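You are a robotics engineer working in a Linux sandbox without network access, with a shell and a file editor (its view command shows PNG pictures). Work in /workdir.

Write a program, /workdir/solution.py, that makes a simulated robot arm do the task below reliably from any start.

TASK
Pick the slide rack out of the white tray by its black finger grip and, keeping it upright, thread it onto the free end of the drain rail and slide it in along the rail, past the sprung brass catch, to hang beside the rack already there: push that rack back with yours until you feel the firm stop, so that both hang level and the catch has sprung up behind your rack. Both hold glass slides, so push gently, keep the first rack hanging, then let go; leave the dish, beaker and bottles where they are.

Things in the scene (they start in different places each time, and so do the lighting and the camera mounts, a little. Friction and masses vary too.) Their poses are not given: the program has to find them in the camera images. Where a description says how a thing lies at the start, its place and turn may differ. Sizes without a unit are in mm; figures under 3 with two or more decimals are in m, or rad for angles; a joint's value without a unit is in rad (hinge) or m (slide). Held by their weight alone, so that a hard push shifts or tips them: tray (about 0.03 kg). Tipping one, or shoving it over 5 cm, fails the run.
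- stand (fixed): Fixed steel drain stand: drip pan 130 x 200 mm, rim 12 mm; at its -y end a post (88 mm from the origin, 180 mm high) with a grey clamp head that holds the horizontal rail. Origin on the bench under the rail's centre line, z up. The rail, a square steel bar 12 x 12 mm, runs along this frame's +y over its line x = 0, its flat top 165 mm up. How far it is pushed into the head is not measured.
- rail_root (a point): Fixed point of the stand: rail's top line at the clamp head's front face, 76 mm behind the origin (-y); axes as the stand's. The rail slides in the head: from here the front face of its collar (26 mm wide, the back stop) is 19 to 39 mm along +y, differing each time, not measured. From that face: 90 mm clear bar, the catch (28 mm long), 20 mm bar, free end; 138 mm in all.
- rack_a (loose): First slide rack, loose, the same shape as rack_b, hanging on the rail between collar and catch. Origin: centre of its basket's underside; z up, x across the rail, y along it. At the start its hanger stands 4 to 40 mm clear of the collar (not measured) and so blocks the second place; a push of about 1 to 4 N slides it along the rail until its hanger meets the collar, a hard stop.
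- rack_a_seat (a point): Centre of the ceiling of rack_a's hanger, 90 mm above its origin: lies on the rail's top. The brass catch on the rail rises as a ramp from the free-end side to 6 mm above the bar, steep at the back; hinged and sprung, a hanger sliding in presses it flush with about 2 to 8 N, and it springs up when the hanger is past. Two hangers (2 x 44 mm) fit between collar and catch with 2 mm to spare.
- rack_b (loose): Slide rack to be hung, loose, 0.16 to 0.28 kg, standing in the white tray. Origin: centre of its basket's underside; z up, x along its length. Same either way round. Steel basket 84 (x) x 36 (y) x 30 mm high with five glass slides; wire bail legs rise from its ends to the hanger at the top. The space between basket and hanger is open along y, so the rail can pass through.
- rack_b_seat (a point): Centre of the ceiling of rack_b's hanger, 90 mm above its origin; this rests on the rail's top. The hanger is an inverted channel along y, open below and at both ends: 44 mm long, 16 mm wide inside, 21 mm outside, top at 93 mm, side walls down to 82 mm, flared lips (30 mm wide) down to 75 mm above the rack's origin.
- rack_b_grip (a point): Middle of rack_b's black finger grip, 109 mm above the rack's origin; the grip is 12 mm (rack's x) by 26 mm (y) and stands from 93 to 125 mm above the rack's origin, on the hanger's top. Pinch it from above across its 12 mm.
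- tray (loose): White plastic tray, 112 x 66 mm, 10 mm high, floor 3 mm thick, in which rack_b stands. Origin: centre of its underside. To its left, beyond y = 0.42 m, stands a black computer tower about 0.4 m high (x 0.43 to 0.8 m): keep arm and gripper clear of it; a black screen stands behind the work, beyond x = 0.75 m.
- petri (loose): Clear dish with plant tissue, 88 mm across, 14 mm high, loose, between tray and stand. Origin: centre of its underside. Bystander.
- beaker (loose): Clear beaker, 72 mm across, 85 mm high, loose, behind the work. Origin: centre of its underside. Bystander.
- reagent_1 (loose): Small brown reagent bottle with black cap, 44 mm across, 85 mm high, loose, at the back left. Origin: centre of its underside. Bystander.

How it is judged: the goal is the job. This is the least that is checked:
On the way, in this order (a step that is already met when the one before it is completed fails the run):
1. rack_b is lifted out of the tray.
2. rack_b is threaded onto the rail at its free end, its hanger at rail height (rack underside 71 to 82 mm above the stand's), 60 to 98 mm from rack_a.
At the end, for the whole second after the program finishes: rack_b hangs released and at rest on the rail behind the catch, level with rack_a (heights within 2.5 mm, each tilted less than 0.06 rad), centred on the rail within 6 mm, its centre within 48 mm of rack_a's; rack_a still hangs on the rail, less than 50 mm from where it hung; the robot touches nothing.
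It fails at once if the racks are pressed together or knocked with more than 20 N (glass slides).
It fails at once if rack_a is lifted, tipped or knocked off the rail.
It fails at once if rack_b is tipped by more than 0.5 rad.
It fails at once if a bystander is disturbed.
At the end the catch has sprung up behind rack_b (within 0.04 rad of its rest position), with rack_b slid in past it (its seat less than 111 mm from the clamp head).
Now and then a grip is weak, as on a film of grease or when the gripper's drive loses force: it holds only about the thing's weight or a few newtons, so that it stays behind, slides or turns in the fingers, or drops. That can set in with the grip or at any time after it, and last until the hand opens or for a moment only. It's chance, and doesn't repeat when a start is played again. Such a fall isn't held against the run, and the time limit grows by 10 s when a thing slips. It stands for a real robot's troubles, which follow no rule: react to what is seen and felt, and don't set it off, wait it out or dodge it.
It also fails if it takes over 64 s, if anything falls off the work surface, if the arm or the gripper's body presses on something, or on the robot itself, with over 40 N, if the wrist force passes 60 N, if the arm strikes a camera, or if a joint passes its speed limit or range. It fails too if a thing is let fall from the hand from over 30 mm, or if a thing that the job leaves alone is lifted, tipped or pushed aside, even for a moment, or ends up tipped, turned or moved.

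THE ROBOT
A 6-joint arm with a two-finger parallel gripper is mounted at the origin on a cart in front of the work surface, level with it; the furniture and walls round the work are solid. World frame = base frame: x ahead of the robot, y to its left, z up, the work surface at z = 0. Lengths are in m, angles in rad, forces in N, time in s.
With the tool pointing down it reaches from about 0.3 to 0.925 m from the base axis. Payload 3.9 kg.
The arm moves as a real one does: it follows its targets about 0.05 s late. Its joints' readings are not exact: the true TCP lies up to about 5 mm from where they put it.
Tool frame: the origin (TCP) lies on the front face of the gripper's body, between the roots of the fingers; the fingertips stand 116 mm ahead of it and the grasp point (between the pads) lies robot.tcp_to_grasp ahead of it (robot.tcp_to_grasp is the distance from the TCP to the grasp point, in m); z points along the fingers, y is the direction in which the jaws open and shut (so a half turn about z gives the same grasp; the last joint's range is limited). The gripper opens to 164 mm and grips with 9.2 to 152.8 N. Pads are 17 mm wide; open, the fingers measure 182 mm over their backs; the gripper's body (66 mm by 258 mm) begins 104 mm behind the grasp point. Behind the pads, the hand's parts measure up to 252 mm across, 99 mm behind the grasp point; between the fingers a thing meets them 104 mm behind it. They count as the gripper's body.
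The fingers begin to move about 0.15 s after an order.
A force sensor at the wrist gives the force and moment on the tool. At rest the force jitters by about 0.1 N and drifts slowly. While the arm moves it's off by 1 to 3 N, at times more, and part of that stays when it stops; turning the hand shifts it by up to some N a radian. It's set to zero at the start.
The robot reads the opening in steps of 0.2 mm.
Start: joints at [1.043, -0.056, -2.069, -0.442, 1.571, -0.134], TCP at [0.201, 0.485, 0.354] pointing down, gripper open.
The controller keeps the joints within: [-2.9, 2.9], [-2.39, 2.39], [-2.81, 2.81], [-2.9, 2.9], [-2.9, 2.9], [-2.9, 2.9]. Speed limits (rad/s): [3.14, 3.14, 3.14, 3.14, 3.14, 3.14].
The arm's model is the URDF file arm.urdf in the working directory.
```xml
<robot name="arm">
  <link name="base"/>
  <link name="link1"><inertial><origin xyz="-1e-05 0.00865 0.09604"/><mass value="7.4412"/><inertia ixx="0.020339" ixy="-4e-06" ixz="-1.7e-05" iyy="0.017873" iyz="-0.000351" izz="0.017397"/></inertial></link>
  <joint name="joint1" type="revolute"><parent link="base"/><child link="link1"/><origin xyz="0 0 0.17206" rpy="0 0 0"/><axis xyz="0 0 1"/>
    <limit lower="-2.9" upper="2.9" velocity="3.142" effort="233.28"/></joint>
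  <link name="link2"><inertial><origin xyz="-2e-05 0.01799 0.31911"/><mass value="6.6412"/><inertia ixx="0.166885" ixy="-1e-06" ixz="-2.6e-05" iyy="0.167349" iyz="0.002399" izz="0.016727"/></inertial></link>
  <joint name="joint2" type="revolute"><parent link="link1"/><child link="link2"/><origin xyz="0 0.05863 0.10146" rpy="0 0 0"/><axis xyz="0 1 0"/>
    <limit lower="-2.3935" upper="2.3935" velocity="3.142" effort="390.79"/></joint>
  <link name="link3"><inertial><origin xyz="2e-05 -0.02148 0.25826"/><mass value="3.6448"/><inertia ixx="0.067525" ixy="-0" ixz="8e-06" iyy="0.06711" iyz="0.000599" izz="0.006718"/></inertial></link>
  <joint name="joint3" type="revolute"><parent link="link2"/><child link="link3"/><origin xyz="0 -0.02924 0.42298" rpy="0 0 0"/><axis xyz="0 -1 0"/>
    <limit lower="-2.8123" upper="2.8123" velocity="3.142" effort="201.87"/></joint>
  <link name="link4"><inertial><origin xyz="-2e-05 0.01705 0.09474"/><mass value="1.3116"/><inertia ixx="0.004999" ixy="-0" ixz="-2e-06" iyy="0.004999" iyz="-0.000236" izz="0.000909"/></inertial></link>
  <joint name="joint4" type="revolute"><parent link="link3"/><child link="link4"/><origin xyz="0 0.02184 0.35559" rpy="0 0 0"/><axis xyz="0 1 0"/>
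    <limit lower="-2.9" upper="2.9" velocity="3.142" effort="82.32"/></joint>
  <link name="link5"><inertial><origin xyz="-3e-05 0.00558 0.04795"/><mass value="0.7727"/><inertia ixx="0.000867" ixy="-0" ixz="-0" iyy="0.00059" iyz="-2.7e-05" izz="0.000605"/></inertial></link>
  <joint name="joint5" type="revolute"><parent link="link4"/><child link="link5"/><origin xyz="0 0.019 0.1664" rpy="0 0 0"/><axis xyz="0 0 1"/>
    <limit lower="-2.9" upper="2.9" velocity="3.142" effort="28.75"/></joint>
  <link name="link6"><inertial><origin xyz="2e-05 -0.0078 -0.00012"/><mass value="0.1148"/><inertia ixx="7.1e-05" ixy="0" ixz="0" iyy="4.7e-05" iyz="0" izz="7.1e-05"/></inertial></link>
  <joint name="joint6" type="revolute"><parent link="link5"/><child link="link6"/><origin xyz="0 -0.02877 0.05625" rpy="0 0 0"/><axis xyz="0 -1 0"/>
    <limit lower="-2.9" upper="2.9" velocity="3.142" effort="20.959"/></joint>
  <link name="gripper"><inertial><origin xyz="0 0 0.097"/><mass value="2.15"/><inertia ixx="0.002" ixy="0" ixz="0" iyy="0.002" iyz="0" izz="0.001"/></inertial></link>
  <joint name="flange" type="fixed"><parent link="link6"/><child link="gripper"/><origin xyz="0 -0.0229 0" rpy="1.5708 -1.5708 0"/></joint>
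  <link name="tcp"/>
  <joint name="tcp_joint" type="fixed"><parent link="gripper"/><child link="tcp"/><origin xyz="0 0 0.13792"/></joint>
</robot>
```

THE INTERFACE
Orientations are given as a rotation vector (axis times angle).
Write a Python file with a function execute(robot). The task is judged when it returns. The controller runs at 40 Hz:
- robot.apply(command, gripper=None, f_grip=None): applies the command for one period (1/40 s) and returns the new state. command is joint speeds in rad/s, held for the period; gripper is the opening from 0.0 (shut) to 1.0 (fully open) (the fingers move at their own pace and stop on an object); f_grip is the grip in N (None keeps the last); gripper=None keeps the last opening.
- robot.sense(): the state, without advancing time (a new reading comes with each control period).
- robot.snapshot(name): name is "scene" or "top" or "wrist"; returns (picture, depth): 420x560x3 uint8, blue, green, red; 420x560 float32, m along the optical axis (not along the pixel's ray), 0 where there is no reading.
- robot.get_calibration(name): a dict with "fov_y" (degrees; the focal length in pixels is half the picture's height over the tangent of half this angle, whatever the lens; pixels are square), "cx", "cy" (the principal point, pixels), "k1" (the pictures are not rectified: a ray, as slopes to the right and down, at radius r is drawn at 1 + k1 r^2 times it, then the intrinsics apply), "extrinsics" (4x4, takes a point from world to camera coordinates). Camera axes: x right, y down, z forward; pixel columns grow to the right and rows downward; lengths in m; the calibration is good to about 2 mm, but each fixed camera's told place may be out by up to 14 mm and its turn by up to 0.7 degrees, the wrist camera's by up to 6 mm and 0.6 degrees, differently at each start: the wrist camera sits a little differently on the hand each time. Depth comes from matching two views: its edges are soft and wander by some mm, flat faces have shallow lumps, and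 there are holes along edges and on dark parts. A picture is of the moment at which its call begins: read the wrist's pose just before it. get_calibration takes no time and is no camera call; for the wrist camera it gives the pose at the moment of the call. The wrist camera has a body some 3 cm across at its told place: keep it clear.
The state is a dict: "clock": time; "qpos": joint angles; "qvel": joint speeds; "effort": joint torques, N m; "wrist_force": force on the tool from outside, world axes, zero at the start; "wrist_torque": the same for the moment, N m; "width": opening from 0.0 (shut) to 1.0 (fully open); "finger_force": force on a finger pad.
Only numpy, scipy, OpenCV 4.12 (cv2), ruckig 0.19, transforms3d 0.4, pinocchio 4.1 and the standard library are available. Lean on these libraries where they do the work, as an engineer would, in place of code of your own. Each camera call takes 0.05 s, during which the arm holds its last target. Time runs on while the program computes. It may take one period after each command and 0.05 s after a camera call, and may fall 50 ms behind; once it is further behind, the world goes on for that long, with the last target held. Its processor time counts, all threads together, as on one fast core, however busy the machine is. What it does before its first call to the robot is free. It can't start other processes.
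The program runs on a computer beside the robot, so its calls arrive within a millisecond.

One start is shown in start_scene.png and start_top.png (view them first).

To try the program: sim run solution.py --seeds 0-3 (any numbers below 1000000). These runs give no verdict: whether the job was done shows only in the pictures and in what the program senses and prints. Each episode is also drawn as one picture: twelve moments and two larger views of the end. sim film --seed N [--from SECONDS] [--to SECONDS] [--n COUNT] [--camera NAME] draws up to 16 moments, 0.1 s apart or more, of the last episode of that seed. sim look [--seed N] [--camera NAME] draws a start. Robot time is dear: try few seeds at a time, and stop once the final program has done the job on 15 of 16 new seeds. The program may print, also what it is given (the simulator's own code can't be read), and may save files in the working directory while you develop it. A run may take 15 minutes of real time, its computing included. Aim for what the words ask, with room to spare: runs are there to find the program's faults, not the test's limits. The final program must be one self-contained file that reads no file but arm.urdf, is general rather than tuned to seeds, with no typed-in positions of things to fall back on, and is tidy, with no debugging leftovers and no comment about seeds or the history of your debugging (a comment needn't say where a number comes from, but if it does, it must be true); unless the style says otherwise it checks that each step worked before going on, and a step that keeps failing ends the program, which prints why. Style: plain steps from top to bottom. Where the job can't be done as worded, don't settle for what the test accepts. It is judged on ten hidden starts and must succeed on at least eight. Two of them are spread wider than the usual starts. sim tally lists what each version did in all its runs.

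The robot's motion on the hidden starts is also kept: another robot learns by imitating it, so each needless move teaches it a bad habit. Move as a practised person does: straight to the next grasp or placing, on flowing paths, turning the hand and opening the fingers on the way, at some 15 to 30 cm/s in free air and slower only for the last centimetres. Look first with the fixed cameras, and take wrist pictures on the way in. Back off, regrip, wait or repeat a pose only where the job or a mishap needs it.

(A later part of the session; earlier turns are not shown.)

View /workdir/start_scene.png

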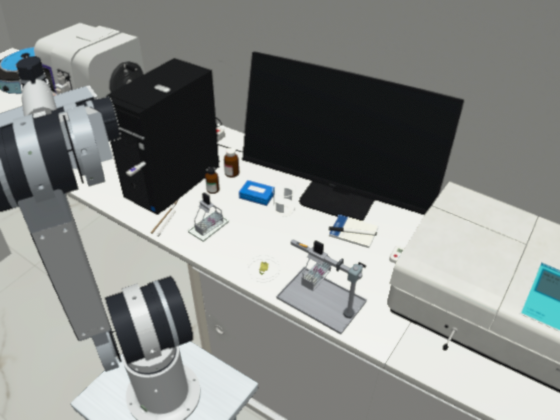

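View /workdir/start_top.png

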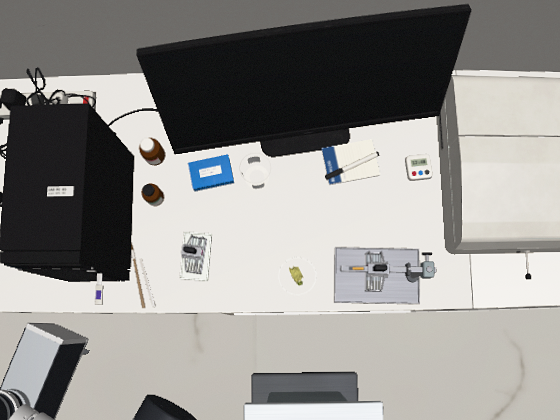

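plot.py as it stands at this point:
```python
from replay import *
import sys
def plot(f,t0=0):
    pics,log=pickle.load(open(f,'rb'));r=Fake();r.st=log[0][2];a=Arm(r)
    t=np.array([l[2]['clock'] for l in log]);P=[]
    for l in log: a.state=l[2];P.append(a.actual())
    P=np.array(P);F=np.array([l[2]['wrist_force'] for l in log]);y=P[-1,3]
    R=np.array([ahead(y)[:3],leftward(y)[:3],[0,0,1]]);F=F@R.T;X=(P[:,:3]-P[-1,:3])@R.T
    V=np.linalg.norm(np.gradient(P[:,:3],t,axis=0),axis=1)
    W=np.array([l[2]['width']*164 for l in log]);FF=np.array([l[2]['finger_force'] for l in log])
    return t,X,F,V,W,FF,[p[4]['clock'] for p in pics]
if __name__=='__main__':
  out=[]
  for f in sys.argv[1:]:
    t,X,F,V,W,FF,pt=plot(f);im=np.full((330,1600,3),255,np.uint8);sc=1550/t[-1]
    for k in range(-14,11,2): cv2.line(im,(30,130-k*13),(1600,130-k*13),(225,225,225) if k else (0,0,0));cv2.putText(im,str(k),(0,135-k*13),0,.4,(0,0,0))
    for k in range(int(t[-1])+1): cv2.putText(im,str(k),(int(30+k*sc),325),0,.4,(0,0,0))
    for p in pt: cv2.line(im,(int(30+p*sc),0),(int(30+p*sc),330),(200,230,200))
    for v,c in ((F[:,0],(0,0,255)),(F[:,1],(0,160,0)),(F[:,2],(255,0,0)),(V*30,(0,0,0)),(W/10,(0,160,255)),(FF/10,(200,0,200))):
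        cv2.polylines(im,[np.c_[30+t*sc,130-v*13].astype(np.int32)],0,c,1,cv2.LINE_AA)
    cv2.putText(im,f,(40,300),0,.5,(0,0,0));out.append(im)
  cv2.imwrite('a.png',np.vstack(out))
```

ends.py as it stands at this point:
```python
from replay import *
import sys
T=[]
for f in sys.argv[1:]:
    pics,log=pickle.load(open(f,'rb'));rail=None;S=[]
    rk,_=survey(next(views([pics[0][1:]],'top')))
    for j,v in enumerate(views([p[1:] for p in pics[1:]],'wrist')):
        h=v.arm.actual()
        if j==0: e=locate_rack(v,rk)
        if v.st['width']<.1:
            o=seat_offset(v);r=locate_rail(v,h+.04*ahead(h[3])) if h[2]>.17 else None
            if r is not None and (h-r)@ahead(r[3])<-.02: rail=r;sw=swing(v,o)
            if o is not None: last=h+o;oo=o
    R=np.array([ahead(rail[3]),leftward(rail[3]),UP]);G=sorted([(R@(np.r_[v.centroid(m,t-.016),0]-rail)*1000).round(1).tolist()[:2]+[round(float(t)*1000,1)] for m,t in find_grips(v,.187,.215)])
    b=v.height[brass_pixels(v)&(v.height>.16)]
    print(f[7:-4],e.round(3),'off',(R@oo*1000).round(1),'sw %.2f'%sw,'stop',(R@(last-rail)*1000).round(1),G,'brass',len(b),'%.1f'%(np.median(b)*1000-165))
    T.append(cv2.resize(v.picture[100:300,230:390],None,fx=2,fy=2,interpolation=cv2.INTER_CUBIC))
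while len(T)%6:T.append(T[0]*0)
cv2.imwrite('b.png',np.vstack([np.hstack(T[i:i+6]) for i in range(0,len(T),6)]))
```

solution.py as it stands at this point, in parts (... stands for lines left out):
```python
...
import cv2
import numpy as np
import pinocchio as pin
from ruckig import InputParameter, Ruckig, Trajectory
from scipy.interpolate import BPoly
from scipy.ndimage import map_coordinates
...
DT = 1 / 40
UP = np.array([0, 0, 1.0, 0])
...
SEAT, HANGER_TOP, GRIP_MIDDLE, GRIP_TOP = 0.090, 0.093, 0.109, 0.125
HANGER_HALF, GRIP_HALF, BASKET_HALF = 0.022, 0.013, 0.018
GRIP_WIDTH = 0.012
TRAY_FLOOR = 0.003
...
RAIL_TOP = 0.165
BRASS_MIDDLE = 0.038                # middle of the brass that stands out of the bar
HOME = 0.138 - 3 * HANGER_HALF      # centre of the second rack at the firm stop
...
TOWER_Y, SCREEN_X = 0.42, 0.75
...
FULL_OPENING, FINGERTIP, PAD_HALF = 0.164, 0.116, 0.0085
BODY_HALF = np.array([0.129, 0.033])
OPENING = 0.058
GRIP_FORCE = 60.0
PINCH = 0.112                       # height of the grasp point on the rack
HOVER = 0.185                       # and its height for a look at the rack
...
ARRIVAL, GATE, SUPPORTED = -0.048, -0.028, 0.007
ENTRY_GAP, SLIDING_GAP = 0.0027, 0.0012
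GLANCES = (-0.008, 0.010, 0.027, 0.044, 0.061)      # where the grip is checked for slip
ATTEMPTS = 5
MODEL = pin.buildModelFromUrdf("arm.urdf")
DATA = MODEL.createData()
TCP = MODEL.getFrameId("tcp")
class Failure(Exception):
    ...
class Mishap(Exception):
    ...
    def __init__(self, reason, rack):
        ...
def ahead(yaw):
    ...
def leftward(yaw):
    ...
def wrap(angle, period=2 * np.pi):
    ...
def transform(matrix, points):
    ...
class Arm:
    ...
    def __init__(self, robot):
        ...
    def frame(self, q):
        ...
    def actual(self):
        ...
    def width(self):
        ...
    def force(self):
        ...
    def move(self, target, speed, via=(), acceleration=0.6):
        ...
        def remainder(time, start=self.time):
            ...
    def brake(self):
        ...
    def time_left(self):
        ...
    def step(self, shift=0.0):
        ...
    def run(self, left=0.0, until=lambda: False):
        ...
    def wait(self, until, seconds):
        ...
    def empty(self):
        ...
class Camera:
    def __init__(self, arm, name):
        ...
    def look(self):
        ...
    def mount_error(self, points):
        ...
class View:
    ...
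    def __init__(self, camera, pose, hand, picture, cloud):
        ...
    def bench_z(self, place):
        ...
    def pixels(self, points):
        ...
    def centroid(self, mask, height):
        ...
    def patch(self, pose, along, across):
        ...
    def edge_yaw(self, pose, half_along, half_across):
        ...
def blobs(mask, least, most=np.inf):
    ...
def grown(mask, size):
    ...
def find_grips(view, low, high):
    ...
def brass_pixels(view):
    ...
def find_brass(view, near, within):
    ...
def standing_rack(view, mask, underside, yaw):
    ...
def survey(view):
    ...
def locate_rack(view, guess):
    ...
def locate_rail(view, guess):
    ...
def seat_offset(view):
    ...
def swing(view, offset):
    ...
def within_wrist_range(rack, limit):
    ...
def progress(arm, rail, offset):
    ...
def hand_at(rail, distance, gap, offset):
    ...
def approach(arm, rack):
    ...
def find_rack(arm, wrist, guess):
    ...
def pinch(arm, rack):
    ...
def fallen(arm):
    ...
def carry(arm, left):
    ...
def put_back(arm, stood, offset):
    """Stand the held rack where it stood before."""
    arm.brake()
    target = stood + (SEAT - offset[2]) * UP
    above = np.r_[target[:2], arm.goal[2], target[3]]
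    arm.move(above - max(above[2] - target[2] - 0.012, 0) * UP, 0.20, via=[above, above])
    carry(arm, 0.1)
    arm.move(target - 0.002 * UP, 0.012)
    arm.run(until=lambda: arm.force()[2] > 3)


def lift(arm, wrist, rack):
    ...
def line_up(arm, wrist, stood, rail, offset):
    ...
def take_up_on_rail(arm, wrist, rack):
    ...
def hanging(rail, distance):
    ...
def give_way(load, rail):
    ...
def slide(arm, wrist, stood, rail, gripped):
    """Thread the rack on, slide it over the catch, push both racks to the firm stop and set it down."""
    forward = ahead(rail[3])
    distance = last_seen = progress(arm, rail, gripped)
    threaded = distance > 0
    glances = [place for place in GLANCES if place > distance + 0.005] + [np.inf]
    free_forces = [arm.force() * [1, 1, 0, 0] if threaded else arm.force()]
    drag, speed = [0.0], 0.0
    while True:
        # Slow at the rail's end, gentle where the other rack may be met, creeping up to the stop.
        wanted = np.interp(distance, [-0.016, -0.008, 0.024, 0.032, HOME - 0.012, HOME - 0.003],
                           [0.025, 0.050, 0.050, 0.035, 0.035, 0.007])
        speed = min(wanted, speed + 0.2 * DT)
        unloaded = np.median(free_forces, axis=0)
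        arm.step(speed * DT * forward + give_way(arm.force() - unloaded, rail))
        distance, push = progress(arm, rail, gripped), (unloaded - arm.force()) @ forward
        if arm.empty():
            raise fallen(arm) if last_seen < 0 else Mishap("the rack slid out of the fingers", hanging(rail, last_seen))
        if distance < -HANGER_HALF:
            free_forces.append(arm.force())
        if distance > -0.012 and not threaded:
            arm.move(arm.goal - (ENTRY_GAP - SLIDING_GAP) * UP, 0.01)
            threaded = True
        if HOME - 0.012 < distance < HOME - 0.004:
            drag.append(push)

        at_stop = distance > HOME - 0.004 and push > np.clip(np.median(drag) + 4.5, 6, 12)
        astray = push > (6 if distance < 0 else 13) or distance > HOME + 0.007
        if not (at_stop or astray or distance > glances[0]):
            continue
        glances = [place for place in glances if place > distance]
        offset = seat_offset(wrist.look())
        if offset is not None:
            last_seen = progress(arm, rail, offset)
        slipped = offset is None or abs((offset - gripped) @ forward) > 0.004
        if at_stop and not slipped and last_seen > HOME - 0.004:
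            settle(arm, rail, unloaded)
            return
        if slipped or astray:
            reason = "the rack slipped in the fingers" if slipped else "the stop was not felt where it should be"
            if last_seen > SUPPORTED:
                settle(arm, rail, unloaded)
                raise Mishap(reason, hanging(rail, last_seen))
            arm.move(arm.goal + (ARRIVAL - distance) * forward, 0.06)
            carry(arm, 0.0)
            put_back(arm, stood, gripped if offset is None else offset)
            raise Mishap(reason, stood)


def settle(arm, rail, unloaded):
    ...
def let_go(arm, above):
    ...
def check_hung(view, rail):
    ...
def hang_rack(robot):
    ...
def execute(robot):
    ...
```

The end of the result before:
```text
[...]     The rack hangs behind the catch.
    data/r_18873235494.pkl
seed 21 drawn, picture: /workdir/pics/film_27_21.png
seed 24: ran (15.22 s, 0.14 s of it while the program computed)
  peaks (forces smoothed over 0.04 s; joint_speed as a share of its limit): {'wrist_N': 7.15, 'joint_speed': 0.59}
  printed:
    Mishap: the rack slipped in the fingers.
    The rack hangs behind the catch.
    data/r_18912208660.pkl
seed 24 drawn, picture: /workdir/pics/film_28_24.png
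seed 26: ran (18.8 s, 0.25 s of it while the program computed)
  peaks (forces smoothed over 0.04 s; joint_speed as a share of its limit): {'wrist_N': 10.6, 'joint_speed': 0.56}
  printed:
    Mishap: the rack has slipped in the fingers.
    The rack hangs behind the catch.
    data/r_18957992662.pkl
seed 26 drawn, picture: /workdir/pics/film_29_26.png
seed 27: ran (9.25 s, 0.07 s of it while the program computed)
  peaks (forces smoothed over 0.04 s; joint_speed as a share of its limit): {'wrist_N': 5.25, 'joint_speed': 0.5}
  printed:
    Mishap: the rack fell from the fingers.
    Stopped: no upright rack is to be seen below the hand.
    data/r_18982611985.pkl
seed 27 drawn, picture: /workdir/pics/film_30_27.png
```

```bash
cd /workdir; python3 plot.py data/r_18873235494.pkl data/r_18912208660.pkl data/r_18957992662.pkl;  sim film --seed 27 --from 5.1 --to 6.6 --n 16 --camera wrist; python3 ends.py data/r_18873235494.pkl data/r_18912208660.pkl data/r_18957992662.pkl
```

View /workdir/a.png

View /workdir/pics/part_2_27.png

```text
picture: /workdir/pics/part_2_27.png
18873235494 [ 0.509  0.315  0.004 -1.767] off [ -0.2  -0.  -23. ] sw -0.00 stop [71.7  0.4  1.2] [[71.6, -0.9, 200.3], [115.9, -1.9, 200.5]] brass 215 3.1
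18912208660 [ 0.558  0.162  0.    -1.829] off [  1.6   0.  -20.7] sw 0.01 stop [69.5  0.1  6.6] [[70.1, 0.2, 200.8], [115.5, -1.9, 200.9]] brass 221 3.4
18957992662 [ 0.532  0.128  0.002 -1.512] off [  0.6   0.  -22.5] sw -0.00 stop [70.9  0.5  1.2] [[70.5, 0.4, 201.2], [115.1, -1.2, 201.4]] brass 223 3.1
```

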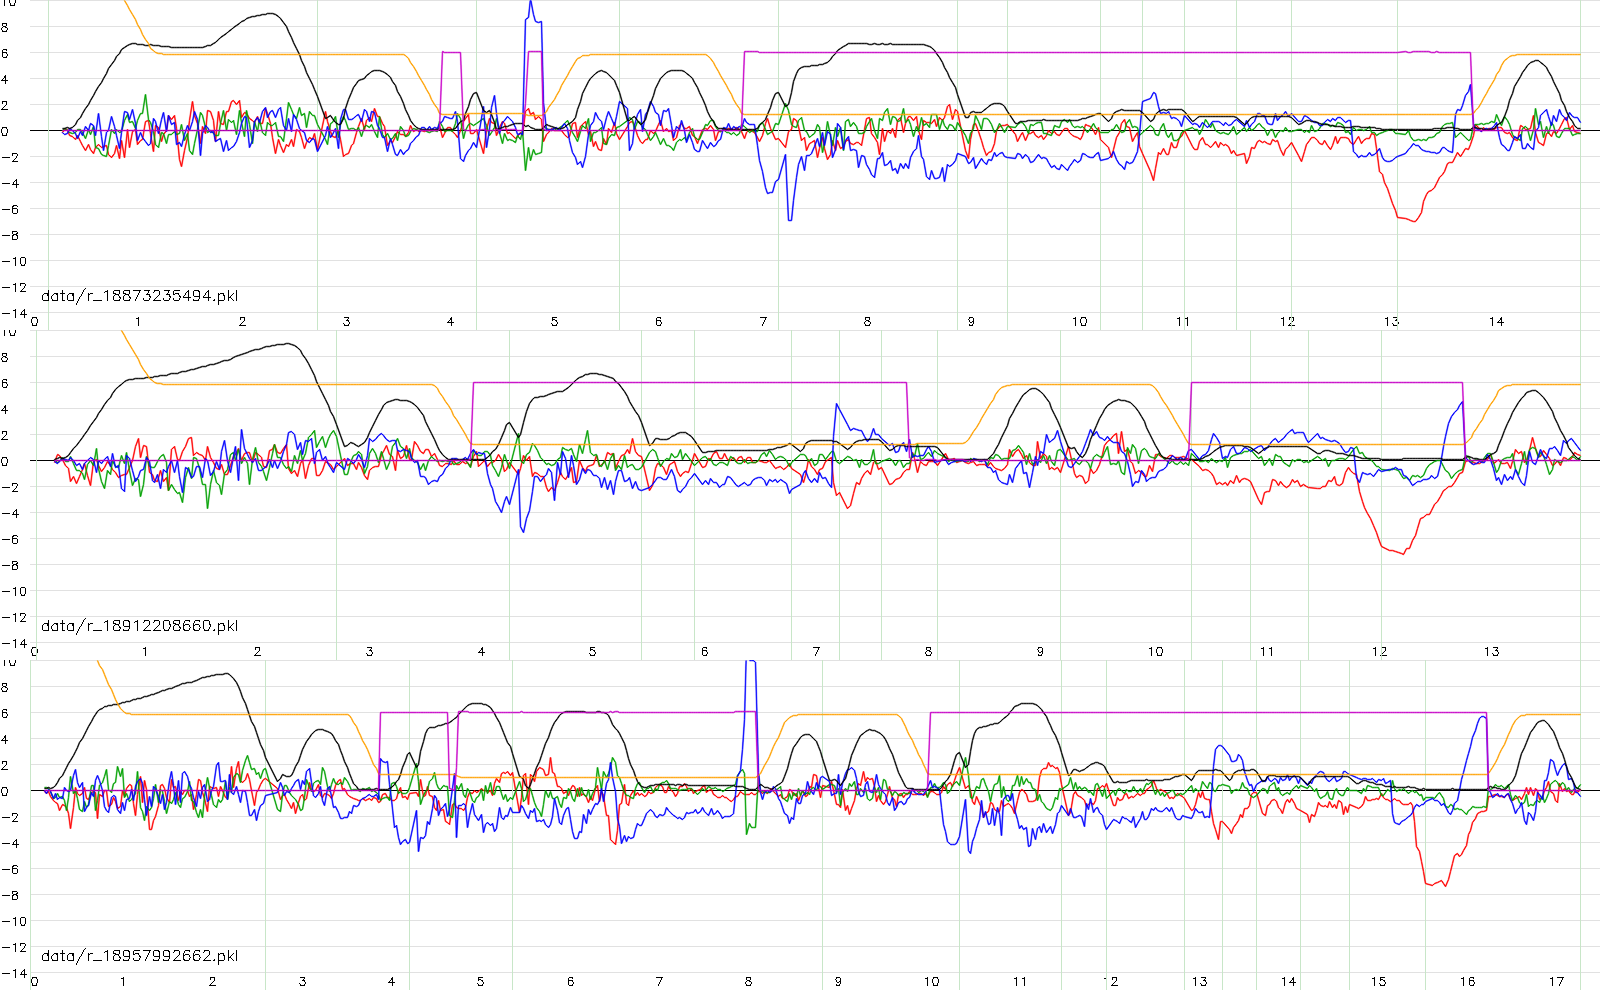

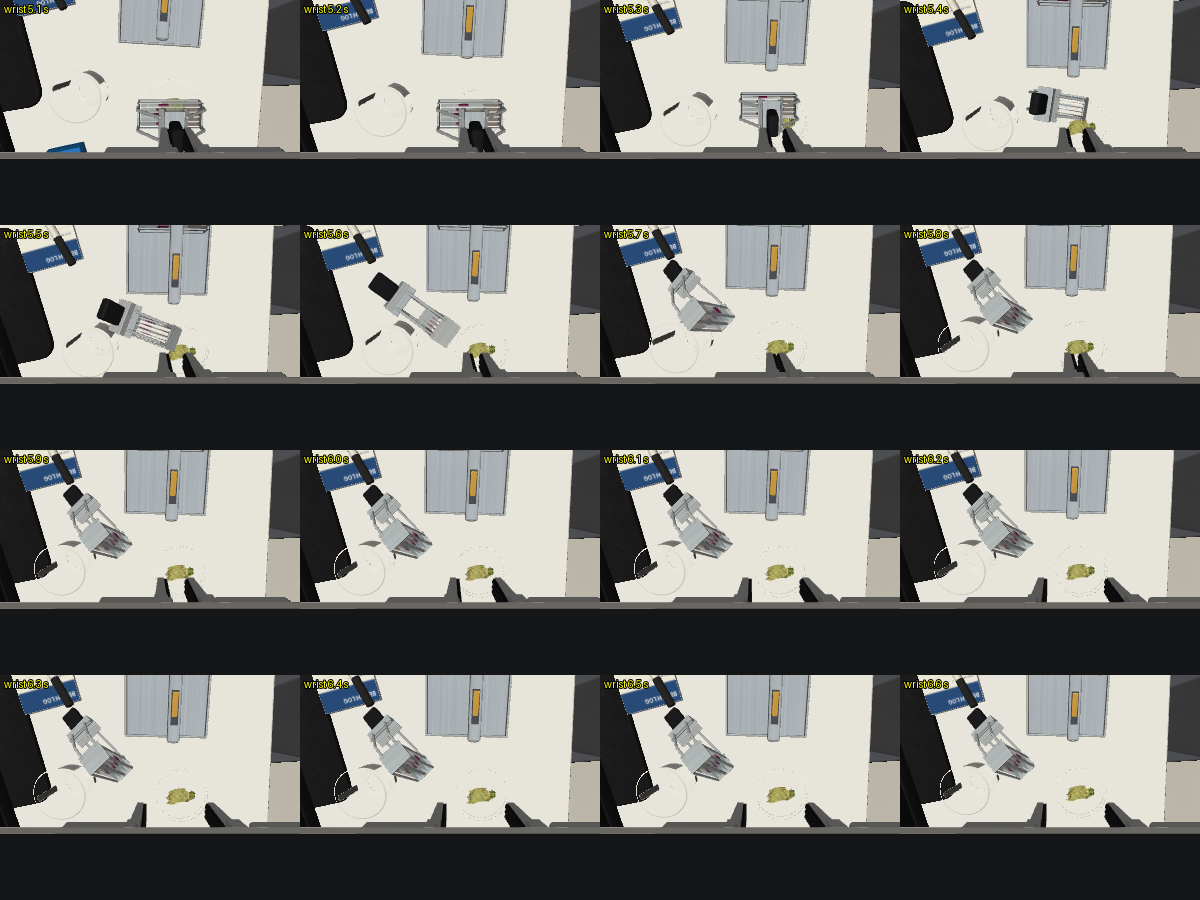

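```bash
cd /workdir; python3 - <<'E'
s=open('solution.py').read()
s=s.replace("0.20, via=[above, above])","0.20, via=[above], acceleration=0.5)")
s=s.replace('''            raise fallen(arm) if last_seen < 0 else Mishap("the rack slid out of the fingers", hanging(rail, last_seen))
''','''            if last_seen < 0:
                raise fallen(arm)
            raise Mishap("the rack slid out of the fingers", hanging(rail, last_seen))
''')
open('solution.py','w').write(s)
E
cat solution.py; awk 'length>120{print FILENAME":"NR}' solution.py
```

```text
"""Hang the slide rack from the tray on the drain rail, behind the catch.

A pose is (x, y, z, yaw) with the hand pointing down. Yaw is the heading of the
hand's camera side, which faces the stand's post so that the wrist camera sees
the held rack and the rail ahead of it in one picture.
"""
import cv2
import numpy as np
import pinocchio as pin
from ruckig import InputParameter, Ruckig, Trajectory
from scipy.interpolate import BPoly
from scipy.ndimage import map_coordinates

cv2.setNumThreads(1)

DT = 1 / 40
UP = np.array([0, 0, 1.0, 0])

# Rack: heights above its underside, and half lengths along the rail.
SEAT, HANGER_TOP, GRIP_MIDDLE, GRIP_TOP = 0.090, 0.093, 0.109, 0.125
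HANGER_HALF, GRIP_HALF, BASKET_HALF = 0.022, 0.013, 0.018
GRIP_WIDTH = 0.012
TRAY_FLOOR = 0.003

# Rail: distances are counted inwards from its free end.
RAIL_TOP = 0.165
BRASS_MIDDLE = 0.038                # middle of the brass that stands out of the bar
HOME = 0.138 - 3 * HANGER_HALF      # centre of the second rack at the firm stop

# Room left free by the tower and the screen.
TOWER_Y, SCREEN_X = 0.42, 0.75

# Hand.
FULL_OPENING, FINGERTIP, PAD_HALF = 0.164, 0.116, 0.0085
BODY_HALF = np.array([0.129, 0.033])
OPENING = 0.058
GRIP_FORCE = 60.0
PINCH = 0.112                       # height of the grasp point on the rack
HOVER = 0.185                       # and its height for a look at the rack

# Threading: places of the rack's centre along the rail, gaps under its ceiling.
ARRIVAL, GATE, SUPPORTED = -0.048, -0.028, 0.007
ENTRY_GAP, SLIDING_GAP = 0.0027, 0.0012
GLANCES = (-0.008, 0.010, 0.027, 0.044, 0.061)      # where the grip is checked for slip

ATTEMPTS = 5

MODEL = pin.buildModelFromUrdf("arm.urdf")
DATA = MODEL.createData()
TCP = MODEL.getFrameId("tcp")


class Failure(Exception):
    """The job cannot go on."""


class Mishap(Exception):
    """The rack has to be gripped afresh; `rack` is about where it stands or hangs."""

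    def __init__(self, reason, rack):
        super().__init__(reason)
        self.rack = rack


def ahead(yaw):
    return np.array([np.cos(yaw), np.sin(yaw), 0, 0])


def leftward(yaw):
    return ahead(yaw + np.pi / 2)


def wrap(angle, period=2 * np.pi):
    return (angle + period / 2) % period - period / 2


def transform(matrix, points):
    return points @ matrix[:3, :3].T + matrix[:3, 3]


# ---------------------------------------------------------------- motion

class Arm:
    """Cartesian control. Moves that overlap in time add up to one flowing path."""

    def __init__(self, robot):
        self.robot = robot
        self.state = robot.sense()
        self.q = self.state["qpos"].copy()
        self.pose = self.actual()
        self.goal = self.pose.copy()
        self.velocity = np.zeros(4)
        self.moves = []
        self.time = 0.0
        self.opening = FULL_OPENING

    def frame(self, q):
        """The tool frame, moved to the grasp point."""
        pin.framesForwardKinematics(MODEL, DATA, q)
        frame = DATA.oMf[TCP].homogeneous.copy()
        frame[:3, 3] += frame[:3, 2] * self.robot.tcp_to_grasp
        return frame

    def actual(self):
        frame = self.frame(self.state["qpos"])
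        return np.r_[frame[:3, 3], np.arctan2(frame[1, 0], frame[0, 0])]

    def width(self):
        return self.state["width"] * FULL_OPENING

    def force(self):
        return np.r_[self.state["wrist_force"], 0]

    def move(self, target, speed, via=(), acceleration=0.6):
        """Start a move from the present goal to target, on a Bezier curve."""
        curve = BPoly((np.array([self.goal, *via, target]) - target)[:, None], [0, 1])
        samples = curve(np.linspace(0, 1, 40))
        steps = np.linalg.norm(np.diff(samples, axis=0) * [1, 1, 1, 0.1], axis=1)
        lengths = np.r_[0, np.cumsum(steps + 1e-9)]
        limits, timing = InputParameter(1), Trajectory(1)
        limits.target_position = [lengths[-1]]
        limits.max_velocity = [speed]
        limits.max_acceleration = [acceleration]
        limits.max_jerk = [6 * acceleration]
        Ruckig(1).calculate(limits, timing)

        def remainder(time, start=self.time):
            travelled = timing.at_time(time - start)[0][0]
            return curve(np.interp(travelled, lengths, np.linspace(0, 1, 40)))

        self.moves.append((self.time + timing.duration, remainder))
        self.goal = np.array(target, float)

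    def brake(self):
        """Drop all moves and come to rest at 2 m/s^2."""
        duration = np.linalg.norm(self.velocity[:3]) / 2 + DT
        end, runout = self.time + duration, self.velocity * duration / 2
        self.moves = [(end, lambda time: -runout * ((end - time) / duration) ** 2)]
        self.goal = self.pose + runout

    def time_left(self):
        return max([end for end, _ in self.moves], default=self.time) - self.time

    def step(self, shift=0.0):
        """Run one control period; shift displaces the whole path at once."""
        self.time += DT
        self.moves = [move for move in self.moves if move[0] > self.time]
        self.goal = self.goal + shift
        pose = self.goal + sum(remainder(self.time) for _, remainder in self.moves)
        self.pose, self.velocity = pose, (pose - self.pose) / DT
        yaw = pose[3]
        turn = np.column_stack([ahead(yaw)[:3], -leftward(yaw)[:3], -UP[:3]])
        q = self.q.copy()
        for _ in range(3):
            frame = self.frame(q)
            jacobian = pin.computeFrameJacobian(MODEL, DATA, q, TCP, pin.LOCAL_WORLD_ALIGNED)
            error = np.r_[pose[:3] - frame[:3, 3], pin.log3(turn @ frame[:3, :3].T)]
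            q += np.linalg.solve(jacobian, error)
        if np.any(np.abs(q) > MODEL.upperPositionLimit - 0.02):
            raise Failure("the pose needed lies outside the joints' range")
        speeds = (q - self.q) / DT
        speeds /= max(1.0, np.abs(speeds).max() / 2.6)
        self.q += speeds * DT
        self.state = self.robot.apply(speeds, gripper=self.opening / FULL_OPENING, f_grip=GRIP_FORCE)
        if np.linalg.norm(self.force()) > 30:
            raise Failure("the hand met something hard")

    def run(self, left=0.0, until=lambda: False):
        """Go on until the moves have only `left` seconds to run; brake and return True on `until`."""
        while self.time_left() > left:
            self.step()
            if until():
                self.brake()
                return True
        return False

    def wait(self, until, seconds):
        """Step until the condition holds, and say whether it did in time."""
        for _ in range(round(seconds / DT)):
            if until():
                return True
            self.step()
        return until()

    def empty(self):
        return self.width() < GRIP_WIDTH - 0.003


# ---------------------------------------------------------------- vision

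class Camera:
    def __init__(self, arm, name):
        self.arm, self.name = arm, name
        told = arm.robot.get_calibration(name)
        self.focal = 210 / np.tan(np.radians(told["fov_y"]) / 2)
        self.centre, self.k1 = np.array([told["cx"], told["cy"]]), told["k1"]
        drawn = (np.dstack(np.meshgrid(np.arange(560), np.arange(420))) - self.centre) / self.focal
        x, y = drawn.astype(np.float32).transpose(2, 0, 1)
        scale = 1
        for _ in range(4):
            scale = 1 + self.k1 * (x * x + y * y) / scale ** 2
        self.rays = np.dstack([x / scale, y / scale, np.ones_like(x)])
        self.correction = None

    def look(self):
        robot = self.arm.robot
        hand = self.arm.frame(robot.sense()["qpos"])
        pose = np.linalg.inv(robot.get_calibration(self.name)["extrinsics"])
        picture, depth = robot.snapshot(self.name)
        cloud = self.rays * np.where(depth > 0, depth, np.nan)[..., None]
        if self.name == "wrist":
            mount = np.linalg.inv(hand) @ pose
            if self.correction is None:
                self.correction = self.mount_error(transform(mount, cloud[210:].reshape(-1, 3)))
            pose = hand @ self.correction @ mount
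        return View(self, pose, hand, picture, cloud)

    def mount_error(self, points):
        """Correct the wrist camera's told mount from where it sees the hand itself."""
        tip = FINGERTIP - self.arm.robot.tcp_to_grasp
        side = points[(points[:, 2] > -0.150) & (points[:, 2] < -0.122)][::5]
        slopes = np.linalg.lstsq(np.c_[side[:, 1:], np.ones(len(side))], side[:, 0], rcond=None)[0]
        correction = np.eye(4)
        correction[:3, :3] = pin.exp3(np.array([0, -slopes[1], slopes[0]]))
        points = transform(correction, points[(points[:, 2] > tip - 0.036) & (points[:, 2] < tip + 0.009)])
        fingers = []
        for sign in (-1, 1):
            outward = sign * points[:, 1] - self.arm.width() / 2
            finger = points[(np.abs(outward - 0.007) < 0.014) & (np.abs(points[:, 0]) < 0.025)]
            shank = finger[finger[:, 2] < tip - 0.016]
            if len(shank) < 50:
                raise Failure("the wrist camera does not see the fingers")
            x, y, _ = np.median(shank[shank[:, 0] > np.percentile(shank[:, 0], 70) - 0.0012], axis=0)
            face = finger[(np.abs(finger[:, 0] - x) < 0.0012) & (np.abs(finger[:, 1] - y) < 0.003)]
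            fingers.append([x, y, np.percentile(face[:, 2], 98) + 0.004])   # depth fades just short of the tip
        correction[:3, 3] = [PAD_HALF, 0, tip] - np.mean(fingers, axis=0)
        return correction


class View:
    """One picture, with its points in world axes and their heights above the bench."""

    def __init__(self, camera, pose, hand, picture, cloud):
        self.camera, self.pose, self.hand, self.picture = camera, pose, hand, picture
        self.grey = cv2.cvtColor(picture, cv2.COLOR_BGR2GRAY).astype(np.float32)
        self.points = cv2.transform(cloud, pose[:3])
        sample = self.points[::5, ::5].reshape(-1, 3)
        near = np.abs(sample[:, 2]) < 0.04
        if near.sum() < 200:
            raise Failure(f"the {camera.name} camera does not see the bench")
        sample, shades = sample[near], self.grey[::5, ::5].ravel()[near]
        self.white = np.percentile(shades, 80)
        sample = sample[shades > 0.88 * self.white]
        design = np.c_[sample[:, :2], np.ones(len(sample))]
        self.bench = np.array([0, 0, np.median(sample[:, 2])])
        for tolerance in (0.010, 0.005, 0.003):
            flat = np.abs(design @ self.bench - sample[:, 2]) < tolerance
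            self.bench = np.linalg.lstsq(design[flat], sample[flat, 2], rcond=None)[0]
        self.height = self.points[..., 2] - self.bench_z(self.points)

    def bench_z(self, place):
        return self.bench[0] * place[..., 0] + self.bench[1] * place[..., 1] + self.bench[2]

    def pixels(self, points):
        """Rows and columns at which world points are drawn."""
        local = transform(np.linalg.inv(self.pose), points[..., :3])
        slopes = local[..., :2] / local[..., 2:]
        slopes *= 1 + self.camera.k1 * (slopes ** 2).sum(-1, keepdims=True)
        return np.moveaxis(slopes * self.camera.focal + self.camera.centre, -1, 0)[::-1]

    def centroid(self, mask, height):
        """Where the ray through a blob's centre meets the given height above the bench."""
        ray = self.pose[:3, :3] @ self.camera.rays[mask].mean(0)
        place = self.pose[:3, 3]
        for _ in range(2):
            place = place + ray * (self.bench_z(place) + height - place[2]) / ray[2]
        return place

    def patch(self, pose, along, across):
        """The picture resampled on a level grid round a pose."""
        grid = pose + along[:, None, None] * ahead(pose[3]) + across[:, None] * leftward(pose[3])
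        return map_coordinates(self.grey, self.pixels(grid), order=1, cval=np.nan)

    def edge_yaw(self, pose, half_along, half_across):
        """The yaw, within 45 degrees of the pose's, that the straight edges round it share."""
        cell = 0.8 * (self.pose[2, 3] - pose[2]) / self.camera.focal
        patch = self.patch(pose, np.arange(-half_along, half_along, cell), np.arange(-half_across, half_across, cell))
        patch = cv2.GaussianBlur(patch, (7, 7), 1.2)
        slope = cv2.Scharr(patch, -1, 0, 1) + 1j * cv2.Scharr(patch, -1, 1, 0)
        slope = slope[np.isfinite(slope)]
        slope = slope[np.abs(slope) > np.percentile(np.abs(slope), 70)]
        angles, weights = np.angle(slope), np.abs(slope)
        turn = np.angle(np.sum(weights * np.exp(4j * angles))) / 4
        for spread in (0.2, 0.1, 0.1, 0.1, 0.1):
            off = wrap(angles - turn, np.pi / 2)
            turn += np.average(off, weights=weights * np.exp(-0.5 * (off / spread) ** 2))
        return pose[3] + turn


def blobs(mask, least, most=np.inf):
    count, labels, stats, _ = cv2.connectedComponentsWithStats(mask.astype(np.uint8))
    return [labels == i for i in range(1, count) if least <= stats[i, cv2.CC_STAT_AREA] <= most]


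def grown(mask, size):
    return cv2.dilate(mask.astype(np.uint8), np.ones((size, size), np.uint8)) > 0


def find_grips(view, low, high):
    """Black finger grips whose tops lie between two heights, as (pixel mask, height of top)."""
    scale = view.camera.focal / (view.pose[2, 3] - (low + high) / 2)
    raised = grown((view.height > low) & (view.height < high), 2 * round(0.015 * scale) + 1)
    raised &= ~((view.height < low - 0.05) | (view.height > high + 0.01))      # holes in the depth stay in
    grips, taken = [], np.zeros_like(raised)
    for shade in (0.30, 0.38, 0.46, 0.54):      # a highlight can make a grip's top look grey
        dark = (raised & (view.grey < shade * view.white)).astype(np.uint8)
        dark = cv2.morphologyEx(dark, cv2.MORPH_OPEN, np.ones((2 * int(0.003 * scale) + 1,) * 2))
        for mask in blobs(dark, 230e-6 * scale ** 2, 850e-6 * scale ** 2):
            heights = view.height[mask]
            heights = heights[np.isfinite(heights)]
            if len(heights) < 5 or taken[mask].any():
                continue
            top = np.percentile(heights, 75)
            pixels = cv2.findNonZero(mask.astype(np.uint8))
            solid = len(pixels) > 0.92 * cv2.contourArea(cv2.convexHull(pixels))
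            stands_out = np.median(view.grey[grown(mask, 7) & ~mask]) > 1.4 * np.median(view.grey[mask])
            if low < top < high and solid and stands_out:
                grips.append((mask, top))
                taken |= mask
    return grips


def brass_pixels(view):
    blue, green, red = cv2.split(view.picture.astype(np.float32))
    raised = grown(view.height > RAIL_TOP - 0.045, 5)
    return (red + green - 2 * blue > 0.3 * (red + green)) & (green > 0.25 * view.white) & raised


def find_brass(view, near, within):
    """Middle of the brass catch, at the height of the rail's top; None if not seen."""
    scale = view.camera.focal / (view.pose[2, 3] - RAIL_TOP)
    for mask in sorted(blobs(brass_pixels(view), 35e-6 * scale ** 2), key=np.sum, reverse=True):
        middle = view.centroid(mask, RAIL_TOP + 0.003)
< truncated lines 344-373 >
... 0.140):
        place = np.r_[view.centroid(mask, top), 0]
        on_stand = (place - rail) @ ahead(yaw) > 0 and abs((place - rail) @ leftward(yaw)) < 0.08
        surroundings = view.height[grown(mask, 61) & ~grown(mask, 45)]
        if place[0] < SCREEN_X and place[1] < TOWER_Y and not on_stand and np.nanmedian(surroundings) < 0.02:
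            racks.append((abs(top - 0.12), standing_rack(view, mask, TRAY_FLOOR, yaw) * [1, 1, 0, 1]))
    if not racks:
        raise Failure("the top camera does not show a rack in the tray")
    return min(racks, key=lambda item: item[0])[1], rail


def locate_rack(view, guess):
    """Pose of the upright rack nearest to the guess in a wrist picture; None if there is none."""
    found = []
    for mask, top in find_grips(view, guess[2] + GRIP_TOP - 0.015, guess[2] + GRIP_TOP + 0.025):
        distance = np.linalg.norm(view.centroid(mask, top)[:2] - guess[:2])
        if distance < 0.10:
            found.append((distance, mask, top))
    if not found:
        return None
    _, mask, top = min(found, key=lambda item: item[0])
    return standing_rack(view, mask, top - GRIP_TOP, guess[3])


def locate_rail(view, guess):
    """Pose of the free end of the rail's top line in a wrist picture; None if not seen."""
    brass = find_brass(view, guess + BRASS_MIDDLE * ahead(guess[3]), 0.05)
    if brass is None:
        return None
    yaw = view.edge_yaw(np.r_[brass, guess[3]] + 0.01 * ahead(guess[3]), 0.04, 0.06)
    return np.r_[brass, yaw] - BRASS_MIDDLE * ahead(yaw)


def seat_offset(view):
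    """From the grasp point to the held rack's seat, found at the foot of its grip; None if not seen."""
    hand = np.r_[view.hand[:3, 3], np.arctan2(view.hand[1, 0], view.hand[0, 0])]
    forward, left = ahead(hand[3]), leftward(hand[3])
    along = np.arange(0, 0.034, 0.0002)
    strip = np.linspace(0.0025, 0.006, 8)[:, None, None] * forward + np.linspace(-0.005, 0.005, 17)[:, None] * left
    level = hand - (PINCH - HANGER_TOP) * UP
    for _ in range(2):
        profile = view.patch(level, along, np.linspace(-0.0025, 0.0025, 11)).mean(1)
        black = profile[:10].mean()
        rise = np.flatnonzero(profile[:-25] > black + 0.17 * view.white)
        if black > 0.45 * view.white or len(rise) == 0:
            return None
        halfway = (black + np.median(profile[rise[0] + 5:rise[0] + 25])) / 2
        foot = along[np.argmax(profile > halfway)]
        rows, columns = np.round(view.pixels(level + foot * forward + strip)).astype(int)
        hanger = view.points[rows, columns, 2]
        if np.isfinite(hanger).sum() < 20 or not 0 < hand[2] - np.nanmedian(hanger) < 0.045:
            return None
        level[2] = np.nanmedian(hanger)
    return (foot - GRIP_HALF) * forward + (level[2] - HANGER_TOP + SEAT - hand[2]) * UP


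def swing(view, offset):
    """How far the held rack has turned in the fingers, from where its basket's front is."""
    points = view.points[120:300:2, ::2].reshape(-1, 3) - view.hand[:3, 3] - offset[:3]
    along, across, down = (points @ view.hand[:3, :3]).T
    basket = (np.abs(down - 0.063) < 0.009) & (np.abs(np.abs(across) - 0.025) < 0.012) & (np.abs(along) < 0.05)
    if basket.sum() < 20:
        return np.pi / 2
    return (np.percentile(along[basket], 98) - BASKET_HALF) / 0.063


# ---------------------------------------------------------------- steps

def within_wrist_range(rack, limit):
    """The rack is the same either way round: take the other way if the last joint cannot turn so far."""
    turn = np.arctan2(rack[1], rack[0]) - rack[3]
    return rack + [0, 0, 0, np.pi * np.sign(turn) * (abs(turn) > limit)]


def progress(arm, rail, offset):
    """How far the held rack's centre is in from the rail's free end."""
    return (arm.actual() + offset - rail) @ ahead(rail[3])


def hand_at(rail, distance, gap, offset):
    """The hand pose that holds the rack's seat on the rail's line, `gap` above its top."""
    return rail + distance * ahead(rail[3]) + gap * UP - offset


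def approach(arm, rack):
    """Swing round the tower's corner to above the rack, turning and narrowing the hand."""
    start, hover = arm.goal, rack + HOVER * UP
    reach = BODY_HALF @ np.abs(ahead(hover[3])[:2])
    hover[1] = min(hover[1], TOWER_Y - reach - 0.02)
    lane = 0.15 + 0.6 * max(0.30 - hover[1], 0)     # the nearer the rack to the tower, the wider the swing
    arm.opening = OPENING
    arm.move(hover, 0.30, via=[np.r_[start[0] + 0.04, lane, start[2], hover[3]],
                               np.r_[hover[0] - 0.12, min(hover[1], 0.28), start[2], hover[3]]])


def find_rack(arm, wrist, guess):
    """The rack's pose, from a wrist picture taken as the hand arrives above it."""
    for _ in range(4):
        arm.run(left=0.2)
        rack = locate_rack(wrist.look(), guess)
        if rack is None:
            arm.move(arm.goal + 0.04 * UP, 0.20)
            continue
        guess = within_wrist_range(rack, 2.9)
        if np.linalg.norm((guess - arm.goal)[:2]) < 0.04 and abs(guess[3] - arm.goal[3]) < 0.3:
            return guess
        arm.move(guess + HOVER * UP, 0.20)
    raise Failure("no upright rack is to be seen below the hand")


def pinch(arm, rack):
    """Come down on the rack and close the fingers on its grip."""
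    grasp = rack + PINCH * UP
    arm.move(grasp, 0.15, via=[grasp + 0.055 * UP, grasp + 0.045 * UP])
    if arm.run(left=0.3, until=lambda: arm.force()[2] > 8):
        raise Mishap("the fingers came down on something", rack)
    arm.opening = 0.0
    firm = arm.wait(lambda: arm.state["finger_force"] > GRIP_FORCE / 2 and arm.time_left() <= 0, 1.2)
    if not firm or abs(arm.width() - GRIP_WIDTH) > 0.002:
        raise Mishap("the fingers did not close firmly on the grip", rack)


def fallen(arm):
    return Mishap("the rack fell from the fingers", arm.actual() * [1, 1, 0, 1])


def carry(arm, left):
    """Run the moves with the rack in hand."""
    if arm.run(left, until=arm.empty):
        raise fallen(arm)


def put_back(arm, stood, offset):
    """Stand the held rack where it stood before."""
    arm.brake()
    target = stood + (SEAT - offset[2]) * UP
    above = np.r_[target[:2], arm.goal[2], target[3]]
    arm.move(above - max(above[2] - target[2] - 0.012, 0) * UP, 0.20, via=[above], acceleration=0.5)
    carry(arm, 0.1)
    arm.move(target - 0.002 * UP, 0.012)
    arm.run(until=lambda: arm.force()[2] > 3)


def lift(arm, wrist, rack):
    """Start raising the rack to rail height and see that it comes along; returns its seat's offset."""
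    expected = (SEAT - PINCH) * UP
    arm.move(np.r_[rack[:2], RAIL_TOP + ENTRY_GAP, rack[3]] - expected, 0.15, acceleration=0.5)
    arm.wait(lambda: arm.actual()[2] > rack[2] + PINCH + 0.008, 1.0)
    offset = seat_offset(wrist.look())
    if offset is None:
        put_back(arm, rack, expected)
        raise Mishap("the rack is not seen in the fingers", rack)
    if offset[2] < expected[2] - 0.005:
        put_back(arm, rack, offset)
        raise Mishap("the rack stayed behind", rack)
    return offset


def line_up(arm, wrist, stood, rail, offset):
    """Carry the rack to just before the rail's free end; returns the rail's pose and the seat's offset."""
    target = hand_at(rail, ARRIVAL, ENTRY_GAP, offset)
    target[2] = arm.goal[2]
    alongside = max(0.0, (arm.goal - target) @ ahead(rail[3]))      # a start beside the stand goes round its end
    arm.move(target, 0.22, via=[arm.goal - 1.3 * alongside * ahead(rail[3])], acceleration=0.5)
    for look in range(5):
        carry(arm, 0.25 if look == 0 else 0.15)
        view = wrist.look()
        before, offset = offset, seat_offset(view)
        if offset is None:
            put_back(arm, stood, before - 0.010 * UP)
            raise Mishap("the rack has slipped out of sight in the fingers", stood)
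        still_sliding = look > 0 and offset[2] < before[2] - 0.0015
        if still_sliding or offset[2] < SEAT - PINCH - 0.010 or abs(swing(view, offset)) > 0.10:
            put_back(arm, stood, offset)
            raise Mishap("the rack has slipped in the fingers", stood)
        seen = locate_rail(view, rail)
        if seen is None:
            if look > 1:
                break
            arm.move(arm.goal + 0.010 * ahead(rail[3]), 0.06)
            continue
        rail = seen
        target = hand_at(rail, GATE, ENTRY_GAP, offset)
        error = np.linalg.norm((target - arm.goal) * [1, 1, 1, 0.05])
        arm.move(target, 0.07)
        if error < 0.002:
            return rail, offset
    put_back(arm, stood, offset)
    let_go(arm, stood + HOVER * UP)
    arm.run()
    raise Failure("the rack cannot be lined up with the rail")


def take_up_on_rail(arm, wrist, rack):
    """Ease a rack that already hangs on the rail off the bar; returns its seat's offset."""
    offset = seat_offset(wrist.look())
    if offset is None:
        raise Mishap("the rack is not seen in the fingers", rack)
    arm.move(arm.goal + SLIDING_GAP * UP, 0.01)
    return offset


def hanging(rail, distance):
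    """Pose of a rack hanging that far in from the free end."""
    return rail + distance * ahead(rail[3]) - SEAT * UP


def give_way(load, rail):
    """A small shift that eases the hanger off the rail's side or top when it bears on them hard."""
    side = load @ leftward(rail[3])
    return 3e-5 * (side - np.clip(side, -2.5, 2.5)) * leftward(rail[3]) + 2e-5 * max(load[2] - 9, 0) * UP


def slide(arm, wrist, stood, rail, gripped):
    """Thread the rack on, slide it over the catch, push both racks to the firm stop and set it down."""
    forward = ahead(rail[3])
    distance = last_seen = progress(arm, rail, gripped)
    threaded = distance > 0
    glances = [place for place in GLANCES if place > distance + 0.005] + [np.inf]
    free_forces = [arm.force() * [1, 1, 0, 0] if threaded else arm.force()]
    drag, speed = [0.0], 0.0
    while True:
        # Slow at the rail's end, gentle where the other rack may be met, creeping up to the stop.
        wanted = np.interp(distance, [-0.016, -0.008, 0.024, 0.032, HOME - 0.012, HOME - 0.003],
                           [0.025, 0.050, 0.050, 0.035, 0.035, 0.007])
        speed = min(wanted, speed + 0.2 * DT)
        unloaded = np.median(free_forces, axis=0)
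        arm.step(speed * DT * forward + give_way(arm.force() - unloaded, rail))
        distance, push = progress(arm, rail, gripped), (unloaded - arm.force()) @ forward
        if arm.empty():
            if last_seen < 0:
                raise fallen(arm)
            raise Mishap("the rack slid out of the fingers", hanging(rail, last_seen))
        if distance < -HANGER_HALF:
            free_forces.append(arm.force())
        if distance > -0.012 and not threaded:
            arm.move(arm.goal - (ENTRY_GAP - SLIDING_GAP) * UP, 0.01)
            threaded = True
        if HOME - 0.012 < distance < HOME - 0.004:
            drag.append(push)

        at_stop = distance > HOME - 0.004 and push > np.clip(np.median(drag) + 4.5, 6, 12)
        astray = push > (6 if distance < 0 else 13) or distance > HOME + 0.007
        if not (at_stop or astray or distance > glances[0]):
            continue
        glances = [place for place in glances if place > distance]
        offset = seat_offset(wrist.look())
        if offset is not None:
            last_seen = progress(arm, rail, offset)
        slipped = offset is None or abs((offset - gripped) @ forward) > 0.004
        if at_stop and not slipped and last_seen > HOME - 0.004:
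            settle(arm, rail, unloaded)
            return
        if slipped or astray:
            reason = "the rack slipped in the fingers" if slipped else "the stop was not felt where it should be"
            if last_seen > SUPPORTED:
                settle(arm, rail, unloaded)
                raise Mishap(reason, hanging(rail, last_seen))
            arm.move(arm.goal + (ARRIVAL - distance) * forward, 0.06)
            carry(arm, 0.0)
            put_back(arm, stood, gripped if offset is None else offset)
            raise Mishap(reason, stood)


def settle(arm, rail, unloaded):
    """Ease off the push and let the rail take the rack's weight."""
    forward = ahead(rail[3])
    for _ in range(24):
        load = arm.force() - unloaded
        pushing, bearing = -load @ forward > 2.5, load[2] > 1.7
        if bearing and not pushing:
            return
        arm.step(DT * (-0.005 * pushing * forward - 0.004 * (not bearing) * UP) + give_way(load, rail))


def let_go(arm, above):
    """Open the hand, then leave upwards for a look at the rack."""
    arm.opening = OPENING
    if not arm.wait(lambda: arm.width() > GRIP_WIDTH + 0.010, 1.0):
        raise Failure("the fingers do not open")
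    arm.move(above, 0.18, via=[np.r_[arm.goal[:2], max(arm.goal[2], above[2]), arm.goal[3]]])


def check_hung(view, rail):
    """Both racks hang level and together at the stop, with the catch up behind them."""
    racks = sorted(((np.r_[view.centroid(mask, top - GRIP_TOP + GRIP_MIDDLE), 0] - rail) @ ahead(rail[3]), top)
                   for mask, top in find_grips(view, RAIL_TOP + 0.022, RAIL_TOP + 0.050))
    racks = [rack for rack in racks if 0 < rack[0] < HOME + 3 * HANGER_HALF]
    if len(racks) != 2:
        raise Failure("two racks are not to be seen on the rail")
    (near, near_top), (far, far_top) = racks
    brass = view.height[brass_pixels(view) & (view.height > RAIL_TOP - 0.005)]
    catch_down = len(brass) > 30 and np.median(brass) < RAIL_TOP + 0.001
    if near < HOME - 0.004 or far - near > 0.0475 or abs(far_top - near_top) > 0.002 or catch_down:
        raise Mishap("the rack does not hang home behind the catch", hanging(rail, near))


def hang_rack(robot):
    arm = Arm(robot)
    top, wrist = Camera(arm, "top"), Camera(arm, "wrist")
    rough, rail = survey(top.look())
    rough = within_wrist_range(rough, 2.75)
    approach(arm, rough)
    rack = stood = find_rack(arm, wrist, rough)
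    rail[:2] += (rack - rough)[:2]      # the top camera is out by about as much at the stand

    for _ in range(ATTEMPTS):
        try:
            pinch(arm, rack)
            if rack[2] < (RAIL_TOP - SEAT) / 2:
                stood = rack
                offset = lift(arm, wrist, rack)
                rail, offset = line_up(arm, wrist, stood, rail, offset)
            else:
                offset = take_up_on_rail(arm, wrist, rack)
            slide(arm, wrist, stood, rail, offset)
            let_go(arm, arm.goal + 0.080 * UP)
            arm.run()
            check_hung(wrist.look(), rail)
            return
        except Mishap as mishap:
            print(f"Mishap: {mishap}.")
            let_go(arm, mishap.rack + HOVER * UP - 0.010 * ahead(mishap.rack[3]))
            rack = find_rack(arm, wrist, mishap.rack)
    raise Failure(f"no success in {ATTEMPTS} attempts")


def execute(robot):
    try:
        hang_rack(robot)
        print("The rack hangs behind the catch.")
    except Failure as failure:
        print(f"Stopped: {failure}.")
```

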